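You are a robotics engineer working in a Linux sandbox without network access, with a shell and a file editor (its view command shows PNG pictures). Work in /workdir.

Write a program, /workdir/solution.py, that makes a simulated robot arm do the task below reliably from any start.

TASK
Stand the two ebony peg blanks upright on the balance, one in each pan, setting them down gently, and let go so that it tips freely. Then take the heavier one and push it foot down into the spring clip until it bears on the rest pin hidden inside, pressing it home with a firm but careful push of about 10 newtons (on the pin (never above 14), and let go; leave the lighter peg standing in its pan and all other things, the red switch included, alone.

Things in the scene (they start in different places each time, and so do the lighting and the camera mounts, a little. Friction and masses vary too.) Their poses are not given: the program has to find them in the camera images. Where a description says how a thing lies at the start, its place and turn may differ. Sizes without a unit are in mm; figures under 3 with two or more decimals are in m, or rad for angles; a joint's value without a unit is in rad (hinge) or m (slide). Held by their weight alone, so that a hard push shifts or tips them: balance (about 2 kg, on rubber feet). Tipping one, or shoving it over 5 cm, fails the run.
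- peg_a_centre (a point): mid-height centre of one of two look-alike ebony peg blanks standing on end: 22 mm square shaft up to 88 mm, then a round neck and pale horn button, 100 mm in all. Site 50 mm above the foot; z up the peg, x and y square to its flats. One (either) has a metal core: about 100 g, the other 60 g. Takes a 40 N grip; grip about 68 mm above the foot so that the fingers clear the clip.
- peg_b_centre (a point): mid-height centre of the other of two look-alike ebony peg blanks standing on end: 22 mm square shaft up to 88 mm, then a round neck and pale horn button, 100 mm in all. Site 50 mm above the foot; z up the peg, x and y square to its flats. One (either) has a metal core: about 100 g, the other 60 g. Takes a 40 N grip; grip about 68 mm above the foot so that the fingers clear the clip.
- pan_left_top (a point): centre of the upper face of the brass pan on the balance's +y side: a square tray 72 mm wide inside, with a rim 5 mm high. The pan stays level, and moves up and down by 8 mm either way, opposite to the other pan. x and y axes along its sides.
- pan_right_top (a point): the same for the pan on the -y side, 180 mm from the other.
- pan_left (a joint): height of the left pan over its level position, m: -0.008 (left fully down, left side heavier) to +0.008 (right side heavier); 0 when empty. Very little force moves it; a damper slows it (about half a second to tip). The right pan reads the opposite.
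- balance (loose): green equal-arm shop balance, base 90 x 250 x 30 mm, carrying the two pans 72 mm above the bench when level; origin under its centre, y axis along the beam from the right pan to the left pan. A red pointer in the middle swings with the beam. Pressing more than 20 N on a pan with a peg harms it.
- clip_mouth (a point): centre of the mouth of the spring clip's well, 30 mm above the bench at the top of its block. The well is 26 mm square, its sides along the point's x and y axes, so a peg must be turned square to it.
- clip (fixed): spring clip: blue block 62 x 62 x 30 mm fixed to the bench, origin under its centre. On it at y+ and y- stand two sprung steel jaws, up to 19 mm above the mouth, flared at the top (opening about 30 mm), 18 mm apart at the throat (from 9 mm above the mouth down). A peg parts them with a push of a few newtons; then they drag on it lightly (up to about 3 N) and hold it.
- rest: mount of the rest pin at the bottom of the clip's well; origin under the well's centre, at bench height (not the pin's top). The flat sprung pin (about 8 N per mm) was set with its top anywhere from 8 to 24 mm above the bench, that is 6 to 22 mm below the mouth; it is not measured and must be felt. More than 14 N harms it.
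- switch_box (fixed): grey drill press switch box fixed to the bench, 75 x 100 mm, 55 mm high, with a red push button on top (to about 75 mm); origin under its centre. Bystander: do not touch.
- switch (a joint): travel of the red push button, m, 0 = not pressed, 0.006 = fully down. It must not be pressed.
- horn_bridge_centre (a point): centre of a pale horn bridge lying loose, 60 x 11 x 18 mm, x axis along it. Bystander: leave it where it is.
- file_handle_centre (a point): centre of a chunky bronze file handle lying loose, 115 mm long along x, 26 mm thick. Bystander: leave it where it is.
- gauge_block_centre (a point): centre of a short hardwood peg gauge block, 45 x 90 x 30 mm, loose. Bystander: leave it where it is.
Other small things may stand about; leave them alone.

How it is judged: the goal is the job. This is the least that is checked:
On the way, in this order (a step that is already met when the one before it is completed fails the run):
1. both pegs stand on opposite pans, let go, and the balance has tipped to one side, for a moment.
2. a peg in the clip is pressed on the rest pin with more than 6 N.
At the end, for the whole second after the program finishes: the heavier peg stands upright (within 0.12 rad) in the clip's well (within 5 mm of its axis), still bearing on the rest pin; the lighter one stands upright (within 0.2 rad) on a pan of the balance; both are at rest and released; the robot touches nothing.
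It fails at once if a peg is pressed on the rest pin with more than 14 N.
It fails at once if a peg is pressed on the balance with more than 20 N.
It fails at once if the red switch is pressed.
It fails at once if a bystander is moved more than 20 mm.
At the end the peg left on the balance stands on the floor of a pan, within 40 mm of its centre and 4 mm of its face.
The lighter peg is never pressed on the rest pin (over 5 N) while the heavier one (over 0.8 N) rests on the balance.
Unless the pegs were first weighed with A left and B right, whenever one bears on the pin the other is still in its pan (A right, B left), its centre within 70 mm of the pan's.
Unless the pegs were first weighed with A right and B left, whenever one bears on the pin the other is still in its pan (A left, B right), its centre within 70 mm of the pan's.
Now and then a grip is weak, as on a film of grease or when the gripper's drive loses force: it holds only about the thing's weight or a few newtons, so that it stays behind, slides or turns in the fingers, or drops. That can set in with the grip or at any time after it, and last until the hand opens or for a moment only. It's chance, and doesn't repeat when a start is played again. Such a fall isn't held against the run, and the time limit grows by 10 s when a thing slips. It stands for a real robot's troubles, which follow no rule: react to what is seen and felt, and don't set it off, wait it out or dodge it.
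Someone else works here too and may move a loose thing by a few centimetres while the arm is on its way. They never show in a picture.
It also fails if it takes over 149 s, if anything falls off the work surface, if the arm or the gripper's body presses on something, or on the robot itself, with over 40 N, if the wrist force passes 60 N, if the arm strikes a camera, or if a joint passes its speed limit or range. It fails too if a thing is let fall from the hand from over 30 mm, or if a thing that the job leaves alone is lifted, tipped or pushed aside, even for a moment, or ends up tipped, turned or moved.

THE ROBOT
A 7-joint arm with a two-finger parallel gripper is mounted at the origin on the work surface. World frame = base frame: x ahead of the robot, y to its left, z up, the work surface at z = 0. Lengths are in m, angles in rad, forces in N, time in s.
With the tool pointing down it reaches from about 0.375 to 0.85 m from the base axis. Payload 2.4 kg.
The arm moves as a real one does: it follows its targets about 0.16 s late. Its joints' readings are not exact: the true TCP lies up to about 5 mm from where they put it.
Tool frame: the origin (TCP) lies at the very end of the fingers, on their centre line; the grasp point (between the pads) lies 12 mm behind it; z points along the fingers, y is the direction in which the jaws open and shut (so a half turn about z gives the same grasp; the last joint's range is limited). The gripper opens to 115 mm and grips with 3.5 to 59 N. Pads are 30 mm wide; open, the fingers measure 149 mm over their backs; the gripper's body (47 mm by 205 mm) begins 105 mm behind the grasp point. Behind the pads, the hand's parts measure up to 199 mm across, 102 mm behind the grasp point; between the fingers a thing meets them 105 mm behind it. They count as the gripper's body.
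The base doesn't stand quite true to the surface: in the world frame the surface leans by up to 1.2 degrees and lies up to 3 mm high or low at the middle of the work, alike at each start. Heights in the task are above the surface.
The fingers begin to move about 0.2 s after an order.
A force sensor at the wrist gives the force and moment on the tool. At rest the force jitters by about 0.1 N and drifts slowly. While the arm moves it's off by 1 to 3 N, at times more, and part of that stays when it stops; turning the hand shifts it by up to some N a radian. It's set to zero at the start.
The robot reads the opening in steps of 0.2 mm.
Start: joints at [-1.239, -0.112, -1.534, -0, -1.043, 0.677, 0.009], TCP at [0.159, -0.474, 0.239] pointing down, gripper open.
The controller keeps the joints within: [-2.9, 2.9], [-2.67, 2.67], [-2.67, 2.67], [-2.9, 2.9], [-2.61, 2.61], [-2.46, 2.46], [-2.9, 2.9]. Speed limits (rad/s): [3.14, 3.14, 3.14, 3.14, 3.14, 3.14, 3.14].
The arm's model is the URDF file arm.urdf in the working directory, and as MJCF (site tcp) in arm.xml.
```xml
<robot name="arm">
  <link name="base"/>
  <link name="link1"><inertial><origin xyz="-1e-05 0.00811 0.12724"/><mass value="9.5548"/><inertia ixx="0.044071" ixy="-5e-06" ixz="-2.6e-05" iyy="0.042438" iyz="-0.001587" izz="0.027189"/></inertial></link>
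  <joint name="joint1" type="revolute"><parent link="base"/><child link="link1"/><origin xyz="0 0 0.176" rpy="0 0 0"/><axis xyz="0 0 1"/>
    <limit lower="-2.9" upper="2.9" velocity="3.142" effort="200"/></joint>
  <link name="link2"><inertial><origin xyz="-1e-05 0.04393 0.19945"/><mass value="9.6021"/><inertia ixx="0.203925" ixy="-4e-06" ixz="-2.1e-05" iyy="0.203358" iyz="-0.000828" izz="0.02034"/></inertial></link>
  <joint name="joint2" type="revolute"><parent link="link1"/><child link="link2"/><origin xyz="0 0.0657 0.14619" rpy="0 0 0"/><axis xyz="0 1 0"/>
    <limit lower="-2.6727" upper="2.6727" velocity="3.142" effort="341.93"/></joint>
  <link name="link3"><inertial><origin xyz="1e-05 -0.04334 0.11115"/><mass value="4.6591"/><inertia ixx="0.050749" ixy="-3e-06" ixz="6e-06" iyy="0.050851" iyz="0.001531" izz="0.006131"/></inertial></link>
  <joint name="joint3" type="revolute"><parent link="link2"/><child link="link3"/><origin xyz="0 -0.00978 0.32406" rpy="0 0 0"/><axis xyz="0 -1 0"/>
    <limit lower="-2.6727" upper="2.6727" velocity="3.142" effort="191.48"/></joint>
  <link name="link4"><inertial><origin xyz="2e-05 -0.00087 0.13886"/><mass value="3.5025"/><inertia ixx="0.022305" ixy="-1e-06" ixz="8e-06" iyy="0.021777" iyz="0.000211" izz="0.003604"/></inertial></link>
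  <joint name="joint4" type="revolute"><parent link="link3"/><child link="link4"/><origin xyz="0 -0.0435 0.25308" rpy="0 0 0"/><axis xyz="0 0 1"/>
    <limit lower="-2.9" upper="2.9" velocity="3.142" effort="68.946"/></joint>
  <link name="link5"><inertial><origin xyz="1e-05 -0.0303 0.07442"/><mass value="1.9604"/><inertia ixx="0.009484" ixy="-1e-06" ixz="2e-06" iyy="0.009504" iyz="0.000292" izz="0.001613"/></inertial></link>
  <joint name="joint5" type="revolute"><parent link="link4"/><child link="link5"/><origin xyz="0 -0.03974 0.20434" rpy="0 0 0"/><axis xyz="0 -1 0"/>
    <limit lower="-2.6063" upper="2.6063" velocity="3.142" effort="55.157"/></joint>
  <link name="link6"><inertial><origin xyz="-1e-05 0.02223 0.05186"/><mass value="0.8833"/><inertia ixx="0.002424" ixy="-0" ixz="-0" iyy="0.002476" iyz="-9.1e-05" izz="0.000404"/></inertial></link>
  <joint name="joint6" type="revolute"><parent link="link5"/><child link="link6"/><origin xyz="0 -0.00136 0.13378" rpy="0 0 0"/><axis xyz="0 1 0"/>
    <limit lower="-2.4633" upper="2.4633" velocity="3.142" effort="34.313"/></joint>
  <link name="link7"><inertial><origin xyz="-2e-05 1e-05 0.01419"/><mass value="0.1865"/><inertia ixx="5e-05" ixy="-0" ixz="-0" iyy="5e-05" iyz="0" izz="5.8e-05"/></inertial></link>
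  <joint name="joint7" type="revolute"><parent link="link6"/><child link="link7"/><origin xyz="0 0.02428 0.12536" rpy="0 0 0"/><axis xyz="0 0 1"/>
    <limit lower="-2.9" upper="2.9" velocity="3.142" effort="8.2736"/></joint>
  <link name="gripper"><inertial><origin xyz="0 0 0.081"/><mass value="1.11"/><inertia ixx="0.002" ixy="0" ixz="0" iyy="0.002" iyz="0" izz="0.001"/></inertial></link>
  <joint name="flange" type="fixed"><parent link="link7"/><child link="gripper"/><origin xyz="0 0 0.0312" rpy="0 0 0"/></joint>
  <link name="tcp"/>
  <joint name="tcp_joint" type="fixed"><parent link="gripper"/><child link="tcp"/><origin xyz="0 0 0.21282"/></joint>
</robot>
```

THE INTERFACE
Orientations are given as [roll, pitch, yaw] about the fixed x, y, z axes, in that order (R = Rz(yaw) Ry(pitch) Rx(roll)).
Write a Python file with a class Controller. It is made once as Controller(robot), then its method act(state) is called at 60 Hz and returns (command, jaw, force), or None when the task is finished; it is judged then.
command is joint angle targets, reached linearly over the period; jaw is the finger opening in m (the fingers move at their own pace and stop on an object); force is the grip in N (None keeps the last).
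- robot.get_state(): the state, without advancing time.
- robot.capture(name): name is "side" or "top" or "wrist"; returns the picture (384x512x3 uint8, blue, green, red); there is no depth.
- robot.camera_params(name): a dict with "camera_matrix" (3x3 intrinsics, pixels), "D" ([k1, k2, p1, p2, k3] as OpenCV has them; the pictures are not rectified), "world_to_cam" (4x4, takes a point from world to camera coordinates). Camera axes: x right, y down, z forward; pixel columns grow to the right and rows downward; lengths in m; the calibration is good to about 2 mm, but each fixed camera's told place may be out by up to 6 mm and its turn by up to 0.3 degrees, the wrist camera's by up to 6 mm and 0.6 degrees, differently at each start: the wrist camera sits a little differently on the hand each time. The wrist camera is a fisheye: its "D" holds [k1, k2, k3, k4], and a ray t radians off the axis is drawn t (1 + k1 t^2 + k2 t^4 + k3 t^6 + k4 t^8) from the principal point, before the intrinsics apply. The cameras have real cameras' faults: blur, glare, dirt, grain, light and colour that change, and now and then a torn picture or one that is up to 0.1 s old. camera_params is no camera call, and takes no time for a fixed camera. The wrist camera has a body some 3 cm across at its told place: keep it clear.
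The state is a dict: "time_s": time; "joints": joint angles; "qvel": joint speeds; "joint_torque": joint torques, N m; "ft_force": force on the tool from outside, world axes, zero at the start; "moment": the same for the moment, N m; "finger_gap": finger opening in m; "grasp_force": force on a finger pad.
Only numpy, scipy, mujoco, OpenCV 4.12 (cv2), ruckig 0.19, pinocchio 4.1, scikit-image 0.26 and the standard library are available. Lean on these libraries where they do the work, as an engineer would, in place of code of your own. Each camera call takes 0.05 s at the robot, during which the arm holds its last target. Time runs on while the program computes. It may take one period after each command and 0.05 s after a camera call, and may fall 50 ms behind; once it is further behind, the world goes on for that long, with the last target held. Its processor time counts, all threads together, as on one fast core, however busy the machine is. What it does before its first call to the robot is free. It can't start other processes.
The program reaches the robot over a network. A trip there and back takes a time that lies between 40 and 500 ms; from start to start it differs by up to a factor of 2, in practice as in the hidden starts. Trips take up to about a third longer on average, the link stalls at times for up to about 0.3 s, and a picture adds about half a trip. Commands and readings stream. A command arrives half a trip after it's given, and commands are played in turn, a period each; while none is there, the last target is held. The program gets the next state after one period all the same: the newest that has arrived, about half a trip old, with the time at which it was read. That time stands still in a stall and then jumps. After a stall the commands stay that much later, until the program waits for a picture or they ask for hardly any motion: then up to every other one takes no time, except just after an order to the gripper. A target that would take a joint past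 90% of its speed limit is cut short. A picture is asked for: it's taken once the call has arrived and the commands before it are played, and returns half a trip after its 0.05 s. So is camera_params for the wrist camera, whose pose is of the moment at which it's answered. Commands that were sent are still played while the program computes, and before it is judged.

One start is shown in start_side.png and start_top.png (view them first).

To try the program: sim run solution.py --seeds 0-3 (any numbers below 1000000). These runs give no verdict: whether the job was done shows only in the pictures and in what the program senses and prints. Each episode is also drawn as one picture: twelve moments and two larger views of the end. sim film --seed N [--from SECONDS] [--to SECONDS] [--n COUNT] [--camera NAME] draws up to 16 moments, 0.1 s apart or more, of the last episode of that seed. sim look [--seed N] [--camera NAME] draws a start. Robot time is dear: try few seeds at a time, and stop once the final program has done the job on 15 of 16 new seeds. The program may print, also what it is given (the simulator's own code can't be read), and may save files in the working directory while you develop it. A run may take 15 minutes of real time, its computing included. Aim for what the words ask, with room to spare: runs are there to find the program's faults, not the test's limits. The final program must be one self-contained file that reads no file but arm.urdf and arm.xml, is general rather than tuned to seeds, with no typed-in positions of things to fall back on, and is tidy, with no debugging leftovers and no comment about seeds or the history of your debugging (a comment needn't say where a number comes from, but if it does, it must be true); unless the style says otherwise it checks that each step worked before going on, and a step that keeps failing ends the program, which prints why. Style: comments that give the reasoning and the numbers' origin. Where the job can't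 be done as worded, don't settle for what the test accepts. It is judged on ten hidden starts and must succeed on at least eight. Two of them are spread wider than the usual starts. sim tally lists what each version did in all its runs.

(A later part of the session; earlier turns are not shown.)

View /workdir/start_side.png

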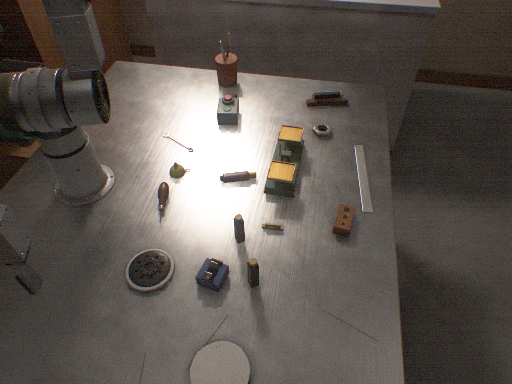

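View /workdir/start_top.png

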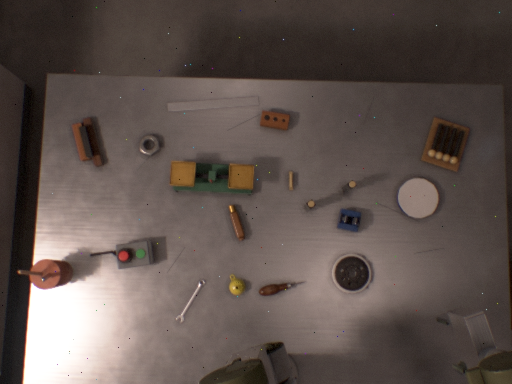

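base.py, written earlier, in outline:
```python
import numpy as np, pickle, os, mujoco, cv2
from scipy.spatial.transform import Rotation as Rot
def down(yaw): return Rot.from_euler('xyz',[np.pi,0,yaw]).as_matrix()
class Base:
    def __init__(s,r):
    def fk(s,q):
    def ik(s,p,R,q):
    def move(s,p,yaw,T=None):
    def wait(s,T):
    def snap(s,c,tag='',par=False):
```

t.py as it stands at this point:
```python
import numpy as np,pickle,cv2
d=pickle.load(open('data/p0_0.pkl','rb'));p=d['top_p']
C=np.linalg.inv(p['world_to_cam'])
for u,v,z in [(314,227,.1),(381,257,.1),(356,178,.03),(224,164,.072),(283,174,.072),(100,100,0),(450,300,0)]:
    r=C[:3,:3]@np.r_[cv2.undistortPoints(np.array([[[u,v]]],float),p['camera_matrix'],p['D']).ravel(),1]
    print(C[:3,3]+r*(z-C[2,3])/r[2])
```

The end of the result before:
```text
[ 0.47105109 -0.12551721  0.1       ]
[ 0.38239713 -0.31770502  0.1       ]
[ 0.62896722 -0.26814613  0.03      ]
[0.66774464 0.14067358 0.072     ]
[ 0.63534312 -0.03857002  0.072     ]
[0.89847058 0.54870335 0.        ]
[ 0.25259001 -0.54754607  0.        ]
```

```bash
cd /workdir; (cat base.py; cat <<'E'
class Controller(Base):
    name='p1'
    def run(s):
        s.snap('top');s.snap('side');s.snap('wrist','',True)
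        pi=np.pi
        def at(p,y,par=False):
            yield from s.move(p,y); yield from s.wait(.5); s.snap('wrist','',par)
            print(p,y,s.fk(s.r.get_state()['joints'])[0],s.r.get_state()['ft_force'],s.q)
        yield from at([.45,-.2,.26],pi)
        yield from at([.471,-.1255,.125],pi,True)
        yield from at([.471,-.1255,.125],pi/2)
        yield from at([.629,-.268,.125],pi/2,True)
        yield from at([.629,-.268,.075],pi/2)
        yield from at([.629,-.268,.075],pi)
        yield from at([.629,-.268,.075],1.5*pi,True)
        s.jaw=.022
        yield from at([.629,-.268,.2],pi)
        s.jaw=.07
        yield from at([.635,-.04,.2],pi)
        yield from at([.635,.05,.15],pi)
        yield from at([.75,.05,.15],pi)
        s.snap('side')
E
) > probe1.py; sim run probe1.py --seeds 0; ls data
cat > mont.py <<'E'
import pickle,sys,cv2,numpy as np
def mont(ims,n,fn='m.png'):
    ims=list(ims)
    while len(ims)%n: ims.append(ims[0]*0)
    cv2.imwrite(fn,np.vstack([np.hstack(ims[i:i+n]) for i in range(0,len(ims),n)]))
if __name__=='__main__':
    d=pickle.load(open(sys.argv[1],'rb')); mont([p['im'] for p in d['pics']][int(sys.argv[2]):],3)
E
python3 mont.py data/p1_* 3
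```

View /workdir/m.png

```text
seed 0: ran (28.74 s)
  peaks (forces smoothed over 0.04 s; joint_speed as a share of its limit): {'wrist_N': 2.4, 'joint_speed': 0.64}
  printed:
    [0.45, -0.2, 0.26] 3.141592653589793 [ 0.4499 -0.2     0.26  ] [-3.041  -1.1887 -0.7596] [-0.4093 -0.1328 -1.5099  0.     -1.0617  0.7028 -0.4093]
    [0.471, -0.1255, 0.125] 3.141592653589793 [ 0.471  -0.1258  0.125 ] [-2.9909 -0.86   -0.6427] [-0.2514 -0.1056 -1.7493  0.     -0.9873  0.5105 -0.2514]
    [0.471, -0.1255, 0.125] 1.5707963267948966 [ 0.4712 -0.1256  0.125 ] [ 0.8962 -0.0869 -0.5184] [-0.2514 -0.1056 -1.7493  0.     -0.9873  0.5105  1.3194]
    [0.629, -0.268, 0.125] 1.5707963267948966 [ 0.6291 -0.2678  0.1249] [ 0.8205  0.0401 -0.4894] [-0.3963  0.4356 -1.1848 -0.     -0.7822  0.7389  1.1745]
    [0.629, -0.268, 0.075] 1.5707963267948966 [ 0.6293 -0.2682  0.0755] [ 0.5936  0.0675 -0.5069] [-0.3963  0.4692 -1.2394 -0.     -0.7534  0.6797  1.1745]
    [0.629, -0.268, 0.075] 3.141592653589793 [ 0.629  -0.2681  0.0748] [-2.8097 -0.9922 -0.4665] [-0.3963  0.4692 -1.2394 -0.     -0.7534  0.6797 -0.3963]
    [0.629, -0.268, 0.075] 4.71238898038469 [ 0.6289 -0.268   0.0747] [-1.6896 -4.6996 -0.5415] [-0.3963  0.4692 -1.2394 -0.     -0.7534  0.6797 -1.9671]
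    [0.629, -0.268, 0.2] 3.141592653589793 [ 0.629  -0.2681  0.1998] [-3.0144 -1.0857 -0.5914] [-0.3963  0.4071 -1.0786  0.     -0.8158  0.8401 -0.3963]
    [0.635, -0.04, 0.2] 3.141592653589793 [ 0.6351 -0.0402  0.2008] [-2.8708 -0.968  -0.4316] [-0.056   0.2714 -1.2312  0.     -0.8703  0.7687 -0.056 ]
    [0.635, 0.05, 0.15] 3.141592653589793 [0.6355 0.0497 0.1506] [-3.0956 -1.1115 -0.3798] [ 0.0855  0.2921 -1.3027  0.     -0.8451  0.7017  0.0855]
    [0.75, 0.05, 0.15] 3.141592653589793 [0.7496 0.0499 0.1488] [-3.0985 -1.1587 -0.8156] [ 0.0724  0.6271 -0.9034  0.     -0.7154  0.8957  0.0724]
seed 0 drawn, picture: /workdir/pics/film_2_0.png
1 run
p0_0.pkl
p1_5956.pkl
```

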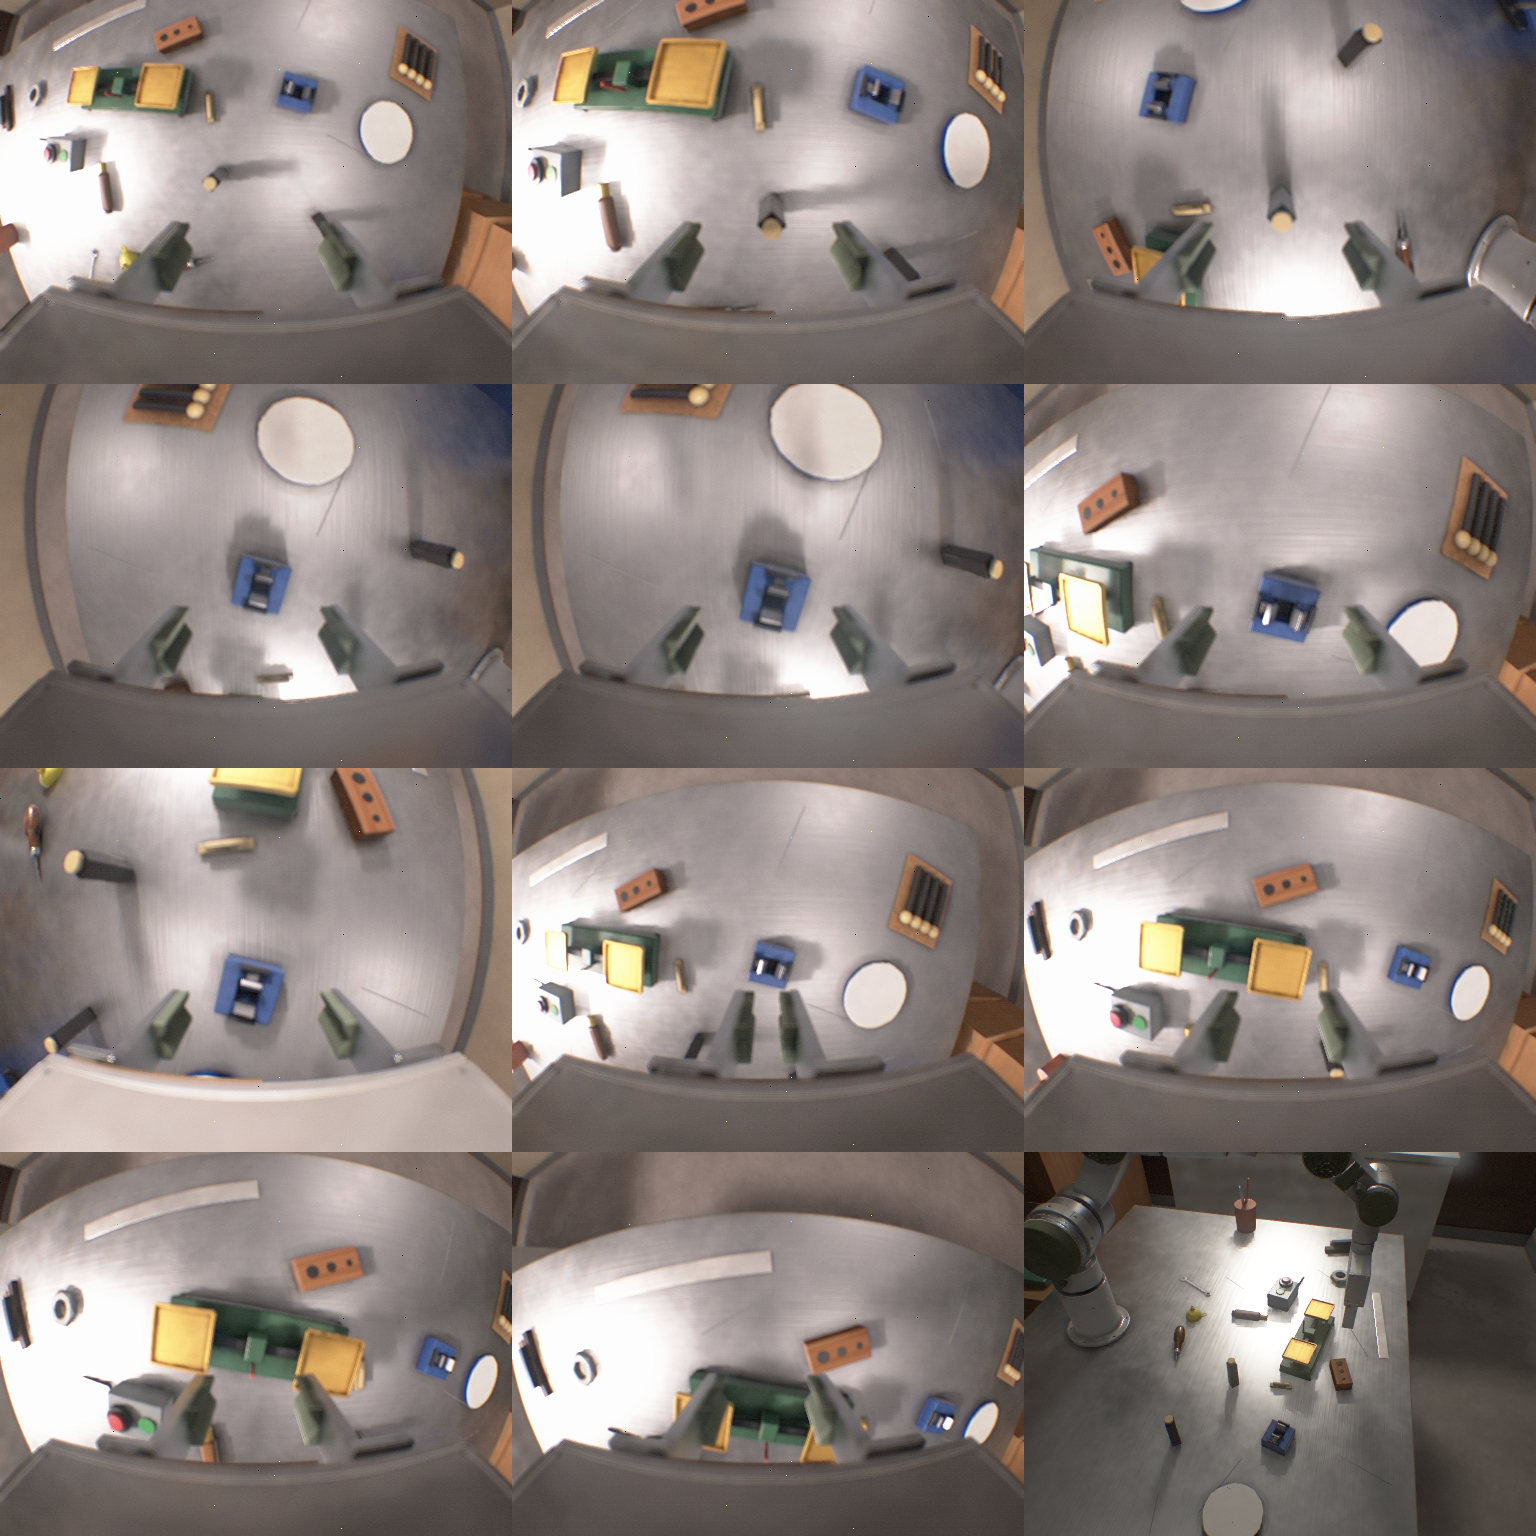

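```bash
cd /workdir; cat > t.py <<'E'
from base import *
from mont import mont
d=pickle.load(open('data/p1_5956.pkl','rb'));P=d['pics']
def crop(i,u,v,h=48): return cv2.resize(P[i]['im'][v-h:v+h,u-h:u+h],(480,480),interpolation=cv2.INTER_CUBIC)
mont([crop(4,260,215),crop(5,258,210),crop(7,460,180),crop(9,98,98),crop(7,264,212),crop(8,262,222),crop(9,250,222),crop(4,175,75,60),crop(12,240,195,90)],3)
b=Base(None)
for p in P:
    if p['cam']=='wrist' and p['p']:
        T=np.eye(4);T[:3,3],T[:3,:3]=b.fk(p['st']['joints']);print((np.linalg.inv(T)@np.linalg.inv(p['p']['world_to_cam']))[:3].ravel())
try:
    import matplotlib; print('mpl')
except Exception as e: print(e)
L=d['log']
for i in range(330,640,4):
    st,q,j=L[i];print(st['time_s'],b.fk(q)[0],b.fk(st['joints'])[0],st['ft_force'],st['moment'])
E
python3 t.py
```

View /workdir/m.png

```text
[ 0.0005  0.9658  0.2592 -0.0816 -1.      0.0004  0.0003 -0.0042  0.0002 -0.2592  0.9658 -0.194 ]
[ 0.0002  0.9658  0.2594 -0.0816 -1.      0.0002  0.0003 -0.004   0.0002 -0.2594  0.9658 -0.1938]
[ 0.0006  0.9661  0.2582 -0.0817 -1.     -0.0001  0.0025 -0.004   0.0024 -0.2583  0.9661 -0.1956]
[ 0.0005  0.9658  0.2592 -0.0816 -1.      0.0004  0.0003 -0.0042  0.0002 -0.2592  0.9658 -0.194 ]
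No module named 'matplotlib'
8.6833 [ 0.471  -0.1255  0.125 ] [ 0.4711 -0.1258  0.125 ] [ 0.6041 -0.1637 -0.7894] [ 0.0279 -0.0199 -0.0153]
8.75 [ 0.471  -0.1255  0.125 ] [ 0.4711 -0.1258  0.125 ] [ 0.9521  0.1188 -0.5916] [ 0.0365 -0.0366 -0.0059]
8.825 [ 0.471  -0.1255  0.125 ] [ 0.4711 -0.1258  0.125 ] [ 0.7503  0.0826 -0.7547] [ 0.0221 -0.0207 -0.0141]
9.4083 [ 0.4712 -0.1256  0.125 ] [ 0.4712 -0.1256  0.125 ] [ 0.6934  0.0215 -0.4091] [ 0.0197 -0.0335 -0.0084]
9.45 [ 0.4728 -0.1271  0.125 ] [ 0.4712 -0.1255  0.125 ] [ 0.7647  0.0134 -0.5501] [ 0.0179 -0.0363 -0.013 ]
9.5417 [ 0.4774 -0.1312  0.125 ] [ 0.4712 -0.1256  0.125 ] [ 0.77   -0.0324 -0.5794] [ 0.0211 -0.0013 -0.0231]
9.5917 [ 0.4854 -0.1385  0.125 ] [ 0.4712 -0.1255  0.125 ] [ 0.7934 -0.0308 -0.4885] [ 0.0279 -0.0143  0.0108]
9.675 [ 0.4971 -0.149   0.125 ] [ 0.4712 -0.1256  0.125 ] [ 0.6298 -0.2165 -0.4315] [ 0.0413 -0.0184 -0.0019]
9.7417 [ 0.5119 -0.1624  0.125 ] [ 0.4712 -0.1255  0.125 ] [ 0.4891 -0.0373 -0.435 ] [ 0.023  -0.0069 -0.0085]
9.8083 [ 0.5291 -0.1779  0.125 ] [ 0.4712 -0.1255  0.125 ] [ 0.684  -0.1936 -0.4425] [ 0.0348 -0.0326  0.0034]
9.85 [ 0.5476 -0.1946  0.125 ] [ 0.4712 -0.1256  0.125 ] [ 0.7256 -0.0536 -0.0367] [ 0.0301 -0.0075  0.0011]
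9.9417 [ 0.5663 -0.2115  0.125 ] [ 0.4713 -0.1255  0.1231] [-0.4569  0.416  -0.6953] [0.0514 0.0723 0.0164]
10.0083 [ 0.584  -0.2274  0.125 ] [ 0.4745 -0.1272  0.122 ] [-0.7947  1.7877 -1.808 ] [0.1688 0.0735 0.0166]
10.075 [ 0.5995 -0.2414  0.125 ] [ 0.4819 -0.1334  0.1229] [-0.405   1.4384 -0.575 ] [0.0988 0.0766 0.0005]
10.1417 [ 0.612  -0.2526  0.125 ] [ 0.4927 -0.1422  0.1237] [ 0.2096  1.4641 -0.9384] [ 0.1131  0.0086 -0.0113]
10.2167 [ 0.621  -0.2608  0.125 ] [ 0.5074 -0.1553  0.1236] [-0.8446  1.0009 -0.5487] [ 0.0899  0.0613 -0.0068]
10.2833 [ 0.6263 -0.2656  0.125 ] [ 0.5232 -0.1695  0.1232] [-0.2609  0.1735 -0.5971] [ 0.0812  0.02   -0.0056]
10.3417 [ 0.6286 -0.2677  0.125 ] [ 0.5384 -0.1831  0.1224] [ 2.0064 -1.4766 -1.2059] [-0.0759 -0.1839 -0.008 ]
10.4 [ 0.629 -0.268  0.125] [ 0.5512 -0.195   0.1217] [-0.5862  0.9921 -0.3562] [0.0708 0.0646 0.0017]
10.4667 [ 0.629 -0.268  0.125] [ 0.5681 -0.2101  0.1213] [ 1.534   0.6555 -0.4958] [ 0.0439 -0.041   0.0017]
10.525 [ 0.629 -0.268  0.125] [ 0.583  -0.2236  0.1208] [ 1.3144 -1.0097  0.1662] [-0.0403 -0.0796 -0.0021]
10.6083 [ 0.629 -0.268  0.125] [ 0.6009 -0.2401  0.1194] [ 1.8902 -1.4102 -0.5791] [-0.0266 -0.1129 -0.0069]
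10.675 [ 0.629 -0.268  0.125] [ 0.6117 -0.2504  0.1181] [ 1.8469 -1.1613  0.0801] [-0.0553 -0.1277  0.0065]
10.725 [ 0.629 -0.268  0.125] [ 0.6178 -0.2562  0.1174] [ 1.9259 -1.2079 -0.4361] [-0.0563 -0.1143 -0.0075]
10.8083 [ 0.629 -0.268  0.125] [ 0.624  -0.2619  0.1169] [ 1.3789 -1.146  -0.6369] [-0.0624 -0.129  -0.011 ]
10.875 [ 0.629 -0.268  0.125] [ 0.6257 -0.2637  0.1176] [ 0.781  -0.2553 -1.0347] [ 0.0136 -0.0471 -0.0253]
11.8417 [ 0.629  -0.268   0.1249] [ 0.6291 -0.2678  0.1249] [ 0.6663 -0.0909 -0.6522] [ 0.0211 -0.016  -0.0121]
11.9 [ 0.629  -0.268   0.1232] [ 0.6291 -0.2678  0.125 ] [ 0.866  -0.0028 -0.7567] [ 0.0241 -0.0193 -0.0041]
11.975 [ 0.629  -0.268   0.1183] [ 0.6291 -0.2678  0.125 ] [ 0.8422 -0.1398 -0.7513] [ 0.0505 -0.0257 -0.0004]
12.0333 [ 0.629  -0.268   0.1101] [ 0.6291 -0.2678  0.125 ] [ 0.8562 -0.0602 -0.7117] [ 0.0245 -0.0459 -0.018 ]
12.1083 [ 0.629 -0.268  0.1  ] [ 0.6291 -0.2678  0.125 ] [ 0.8647 -0.0217 -0.6759] [ 0.0442 -0.0314  0.0014]
12.175 [ 0.629  -0.268   0.0899] [ 0.6291 -0.2678  0.125 ] [ 0.8114 -0.0856 -0.6929] [ 0.0512 -0.0435 -0.0038]
12.2417 [ 0.629  -0.268   0.0817] [ 0.6291 -0.2678  0.125 ] [ 0.8248  0.0533 -0.7924] [ 0.0135 -0.0241  0.013 ]
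12.3083 [ 0.629  -0.268   0.0768] [ 0.6291 -0.2678  0.125 ] [ 0.625   0.0809 -0.6234] [ 0.0553 -0.0189  0.0069]
12.375 [ 0.629  -0.268   0.0751] [ 0.6296 -0.268   0.1251] [ 0.5847  0.1874 -0.826 ] [ 0.0363 -0.0178  0.0024]
12.425 [ 0.629 -0.268  0.075] [ 0.6306 -0.2685  0.125 ] [ 0.2716  0.4195 -0.0889] [0.0514 0.0242 0.014 ]
12.5083 [ 0.629 -0.268  0.075] [ 0.6335 -0.2696  0.1209] [1.3027 0.4995 1.1653] [ 0.0161 -0.0966 -0.0076]
12.5833 [ 0.629 -0.268  0.075] [ 0.6326 -0.2692  0.1095] [1.3469 0.2489 0.3104] [ 0.0232 -0.0702  0.0035]
12.6167 [ 0.629 -0.268  0.075] [ 0.6312 -0.2687  0.1029] [0.5441 0.1602 0.063 ] [ 0.0091 -0.0242 -0.0018]
12.7083 [ 0.629 -0.268  0.075] [ 0.6277 -0.2671  0.0866] [ 0.2628 -0.2492 -1.5102] [0.0561 0.0055 0.0158]
12.7583 [ 0.629 -0.268  0.075] [ 0.6273 -0.267   0.0808] [ 0.4297  0.2385 -1.3666] [ 0.0492 -0.0112 -0.0084]
12.8333 [ 0.629 -0.268  0.075] [ 0.6278 -0.2673  0.0764] [ 0.7229  0.0787 -1.0855] [ 0.0204 -0.0394 -0.0058]
12.9 [ 0.629 -0.268  0.075] [ 0.6285 -0.2678  0.0756] [ 0.7281 -0.0186 -0.8329] [ 0.0321 -0.0191  0.0122]
13.5 [ 0.629 -0.268  0.075] [ 0.6293 -0.2682  0.0754] [ 0.6701 -0.0837 -0.4305] [ 0.0388 -0.0102  0.0156]
13.55 [ 0.629 -0.268  0.075] [ 0.6293 -0.2682  0.0753] [ 0.6653 -0.0344 -0.3401] [ 0.0256 -0.0156  0.0188]
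13.6333 [ 0.629 -0.268  0.075] [ 0.6291 -0.2681  0.075 ] [ 0.6128 -0.1281 -0.5903] [ 0.0317 -0.0156  0.0024]
13.7167 [ 0.629 -0.268  0.075] [ 0.6292 -0.2681  0.075 ] [ 0.6583 -0.2058 -0.5185] [ 0.0346 -0.0375 -0.0017]
13.7833 [ 0.629 -0.268  0.075] [ 0.6292 -0.2681  0.075 ] [ 0.8168 -0.0708 -0.4007] [ 0.0387 -0.0219 -0.0027]
13.85 [ 0.629 -0.268  0.075] [ 0.6291 -0.2681  0.075 ] [ 0.7414 -0.158  -0.5225] [ 0.0283 -0.0219  0.0101]
13.9 [ 0.629 -0.268  0.075] [ 0.6291 -0.2681  0.075 ] [ 0.6685 -0.2039 -0.4104] [ 0.0356 -0.0128  0.0019]
13.95 [ 0.629 -0.268  0.075] [ 0.6292 -0.2681  0.075 ] [ 0.4689 -0.1107 -0.3948] [ 0.0289 -0.016   0.0183]
14.05 [ 0.629 -0.268  0.075] [ 0.6292 -0.2681  0.075 ] [ 0.5213  0.2002 -0.5268] [ 0.052  -0.0333  0.0093]
14.1083 [ 0.629 -0.268  0.075] [ 0.6291 -0.2681  0.075 ] [ 0.6177  0.1185 -0.2718] [ 0.0354 -0.0012 -0.0193]
14.175 [ 0.629 -0.268  0.075] [ 0.6292 -0.2681  0.075 ] [ 0.4779  0.3232 -0.2601] [ 0.0368 -0.0265 -0.0239]
14.2417 [ 0.629 -0.268  0.075] [ 0.6292 -0.2681  0.075 ] [ 0.3696  0.0487 -0.5028] [ 0.0263 -0.0112 -0.0096]
14.3083 [ 0.629 -0.268  0.075] [ 0.6292 -0.2681  0.075 ] [ 0.192   0.4699 -0.3064] [ 0.0455  0.0013 -0.0051]
14.3833 [ 0.629 -0.268  0.075] [ 0.6292 -0.2681  0.075 ] [ 0.1922 -0.393  -0.3993] [ 0.0271 -0.0124 -0.0206]
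14.45 [ 0.629 -0.268  0.075] [ 0.6292 -0.2681  0.075 ] [-0.3073  0.4602 -0.7868] [ 0.0478 -0.0004 -0.0066]
14.5167 [ 0.629 -0.268  0.075] [ 0.6292 -0.2681  0.075 ] [-0.4189  0.7752 -0.2295] [ 0.0325  0.0163 -0.0081]
14.5833 [ 0.629 -0.268  0.075] [ 0.6292 -0.2681  0.075 ] [-0.4572  0.4441 -1.1853] [ 0.0458  0.0313 -0.0142]
14.6333 [ 0.629 -0.268  0.075] [ 0.6292 -0.2681  0.075 ] [-1.0727 -0.0368 -0.8511] [ 0.0409  0.0258 -0.0097]
14.7167 [ 0.629 -0.268  0.075] [ 0.6292 -0.2681  0.075 ] [-1.6995 -0.2848 -0.4309] [0.0391 0.0691 0.0035]
14.7583 [ 0.629 -0.268  0.075] [ 0.6292 -0.2681  0.075 ] [-1.8643  0.0501 -0.361 ] [ 0.0392  0.0505 -0.0256]
14.8583 [ 0.629 -0.268  0.075] [ 0.6292 -0.2681  0.075 ] [-2.7188 -0.5331 -0.9564] [ 0.0181  0.0578 -0.0011]
14.9 [ 0.629 -0.268  0.075] [ 0.6292 -0.2681  0.075 ] [-2.8231 -0.65   -0.8746] [ 0.0176  0.0791 -0.0035]
14.9833 [ 0.629 -0.268  0.075] [ 0.6292 -0.2681  0.075 ] [-3.1083 -0.4027 -0.8357] [ 0.0206  0.1109 -0.0121]
15.0417 [ 0.629 -0.268  0.075] [ 0.6292 -0.2681  0.075 ] [-3.2571 -0.8831 -0.4755] [0.0119 0.0812 0.0028]
15.1167 [ 0.629 -0.268  0.075] [ 0.6292 -0.2681  0.075 ] [-2.9593 -0.7127 -0.3711] [-0.0021  0.1064  0.0102]
15.1667 [ 0.629 -0.268  0.075] [ 0.6292 -0.2681  0.075 ] [-3.3839 -0.7286 -0.4738] [-0.0017  0.1229 -0.0043]
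15.2333 [ 0.629 -0.268  0.075] [ 0.6292 -0.2681  0.075 ] [-2.6946 -1.1465 -0.6054] [-0.0067  0.1045 -0.0194]
15.3167 [ 0.629 -0.268  0.075] [ 0.6292 -0.2681  0.075 ] [-2.8998 -1.2592 -0.4931] [ 0.0116  0.1051 -0.0114]
15.3833 [ 0.629 -0.268  0.075] [ 0.6292 -0.2681  0.075 ] [-3.0427 -1.3174 -0.6449] [-0.0053  0.0967 -0.0131]
15.9833 [ 0.629 -0.268  0.075] [ 0.629  -0.268   0.0748] [-2.947  -0.885  -0.7128] [-0.0098  0.1179 -0.0187]
16.0583 [ 0.629 -0.268  0.075] [ 0.6289 -0.268   0.0747] [-2.8971 -1.0628 -0.7571] [ 0.0051  0.1105 -0.0148]
16.1083 [ 0.629 -0.268  0.075] [ 0.629  -0.268   0.0748] [-3.0353 -1.0856 -0.7191] [ 0.0007  0.1003 -0.0318]
16.1917 [ 0.629 -0.268  0.075] [ 0.629  -0.268   0.0748] [-2.8112 -0.9582 -0.6617] [-0.0051  0.1103 -0.0179]
16.2583 [ 0.629 -0.268  0.075] [ 0.6289 -0.268   0.0747] [-2.9885 -0.9351 -0.6173] [-0.0028  0.1136 -0.0171]
16.325 [ 0.629 -0.268  0.075] [ 0.629  -0.268   0.0748] [-3.1554 -1.0722 -0.4662] [ 0.0217  0.1065 -0.0436]
```

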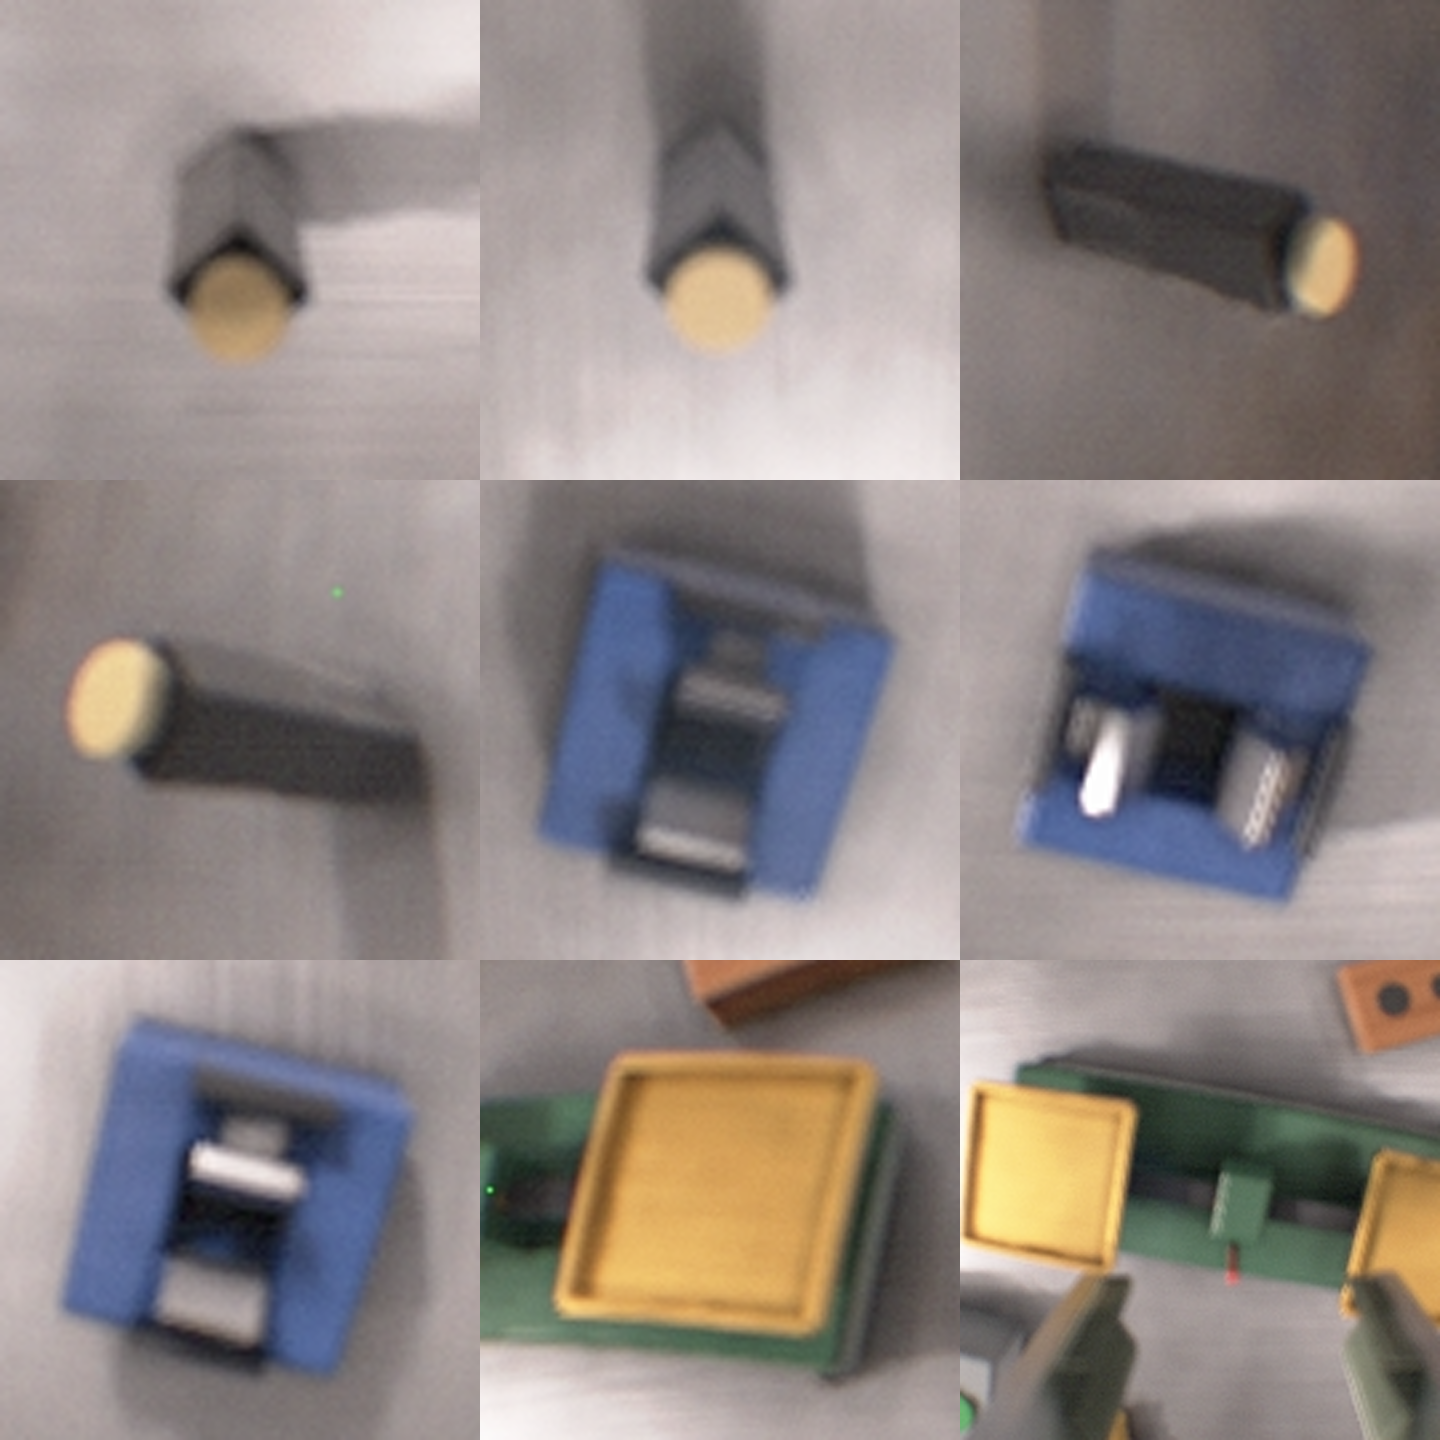

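```bash
cd /workdir; (cat base.py; cat <<'E'
def rect(pic,z):
    xs=np.arange(.25,.9,.004);ys=np.arange(-.55,.5,.004)
    G=np.stack(np.meshgrid(xs,ys,[z],indexing='ij'),-1)[:,:,0];p=pic['p'];W=p['world_to_cam']
    c=G@W[:3,:3].T+W[:3,3];n=c[...,:2]/c[...,2:];n*=1+p['D'][0]*(n**2).sum(-1,keepdims=True);K=p['camera_matrix']
    uv=(n*[K[0,0],K[1,1]]+K[:2,2]).astype('f4')
    L=np.log(cv2.remap(pic['im'],uv,None,cv2.INTER_LINEAR).astype('f4')+12)
    return G,L-np.median(L.reshape(-1,3),0)
class Controller(Base):
    name='p2'
    def run(s):
        s.snap('top');s.snap('side');s.snap('wrist','',True)
        pi=np.pi;sc=0
        for p in s.pics[:2]:
            G,L=rect(p,.03);sc=sc+cv2.blur(np.clip(L[...,0]-L[...,1],0,.5),(15,15))
        c=G[np.unravel_index(sc.argmax(),sc.shape)];print(c,sc.max(),int(s.pics[0]['im'].sum())%100000)
        def at(p,y,T=None):
            yield from s.move(p,y,T); yield from s.wait(.6); s.snap('wrist')
        yield from at([c[0],c[1],.14],pi/2)
        yield from at([c[0]-.11,c[1],.14],pi)
        yield from at([c[0],c[1],.14],1.5*pi)
E
) > probe2.py; sim run probe2.py --seeds 1-6 | grep -v drawn; python3 -c "
from mont import *
import glob,os
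mont([p['im'] for f in sorted(glob.glob('data/p2*'),key=os.path.getmtime) for i,p in enumerate(pickle.load(open(f,'rb'))['pics']) if i in(1,3,4,5)],4)"
```

View /workdir/m.png

```text
seed 1: ran (14.56 s)
  peaks (forces smoothed over 0.04 s; joint_speed as a share of its limit): {'wrist_N': 1.2, 'joint_speed': 0.65}
  printed:
    [ 0.686 -0.138  0.03 ] 0.4990276 48531
seed 2: ran (11.61 s)
  peaks (forces smoothed over 0.04 s; joint_speed as a share of its limit): {'wrist_N': 1.34, 'joint_speed': 0.67}
  printed:
    [ 0.53  -0.166  0.03 ] 0.48185813 1571
seed 3: ran (13.5 s)
  peaks (forces smoothed over 0.04 s; joint_speed as a share of its limit): {'wrist_N': 1.33, 'joint_speed': 0.62}
  printed:
    [ 0.622 -0.314  0.03 ] 0.46231556 4500
seed 4: ran (12.86 s)
  peaks (forces smoothed over 0.04 s; joint_speed as a share of its limit): {'wrist_N': 3.67, 'joint_speed': 0.67}
  printed:
    [ 0.586 -0.206  0.03 ] 0.35922006 19654
seed 5: ran (11.98 s)
  peaks (forces smoothed over 0.04 s; joint_speed as a share of its limit): {'wrist_N': 1.91, 'joint_speed': 0.66}
  printed:
    [ 0.562 -0.134  0.03 ] 0.48999736 46647
seed 6: ran (11.79 s)
  peaks (forces smoothed over 0.04 s; joint_speed as a share of its limit): {'wrist_N': 1.2, 'joint_speed': 0.68}
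  printed:
    [ 0.59  -0.326  0.03 ] 0.41368952 75793
6 run
```

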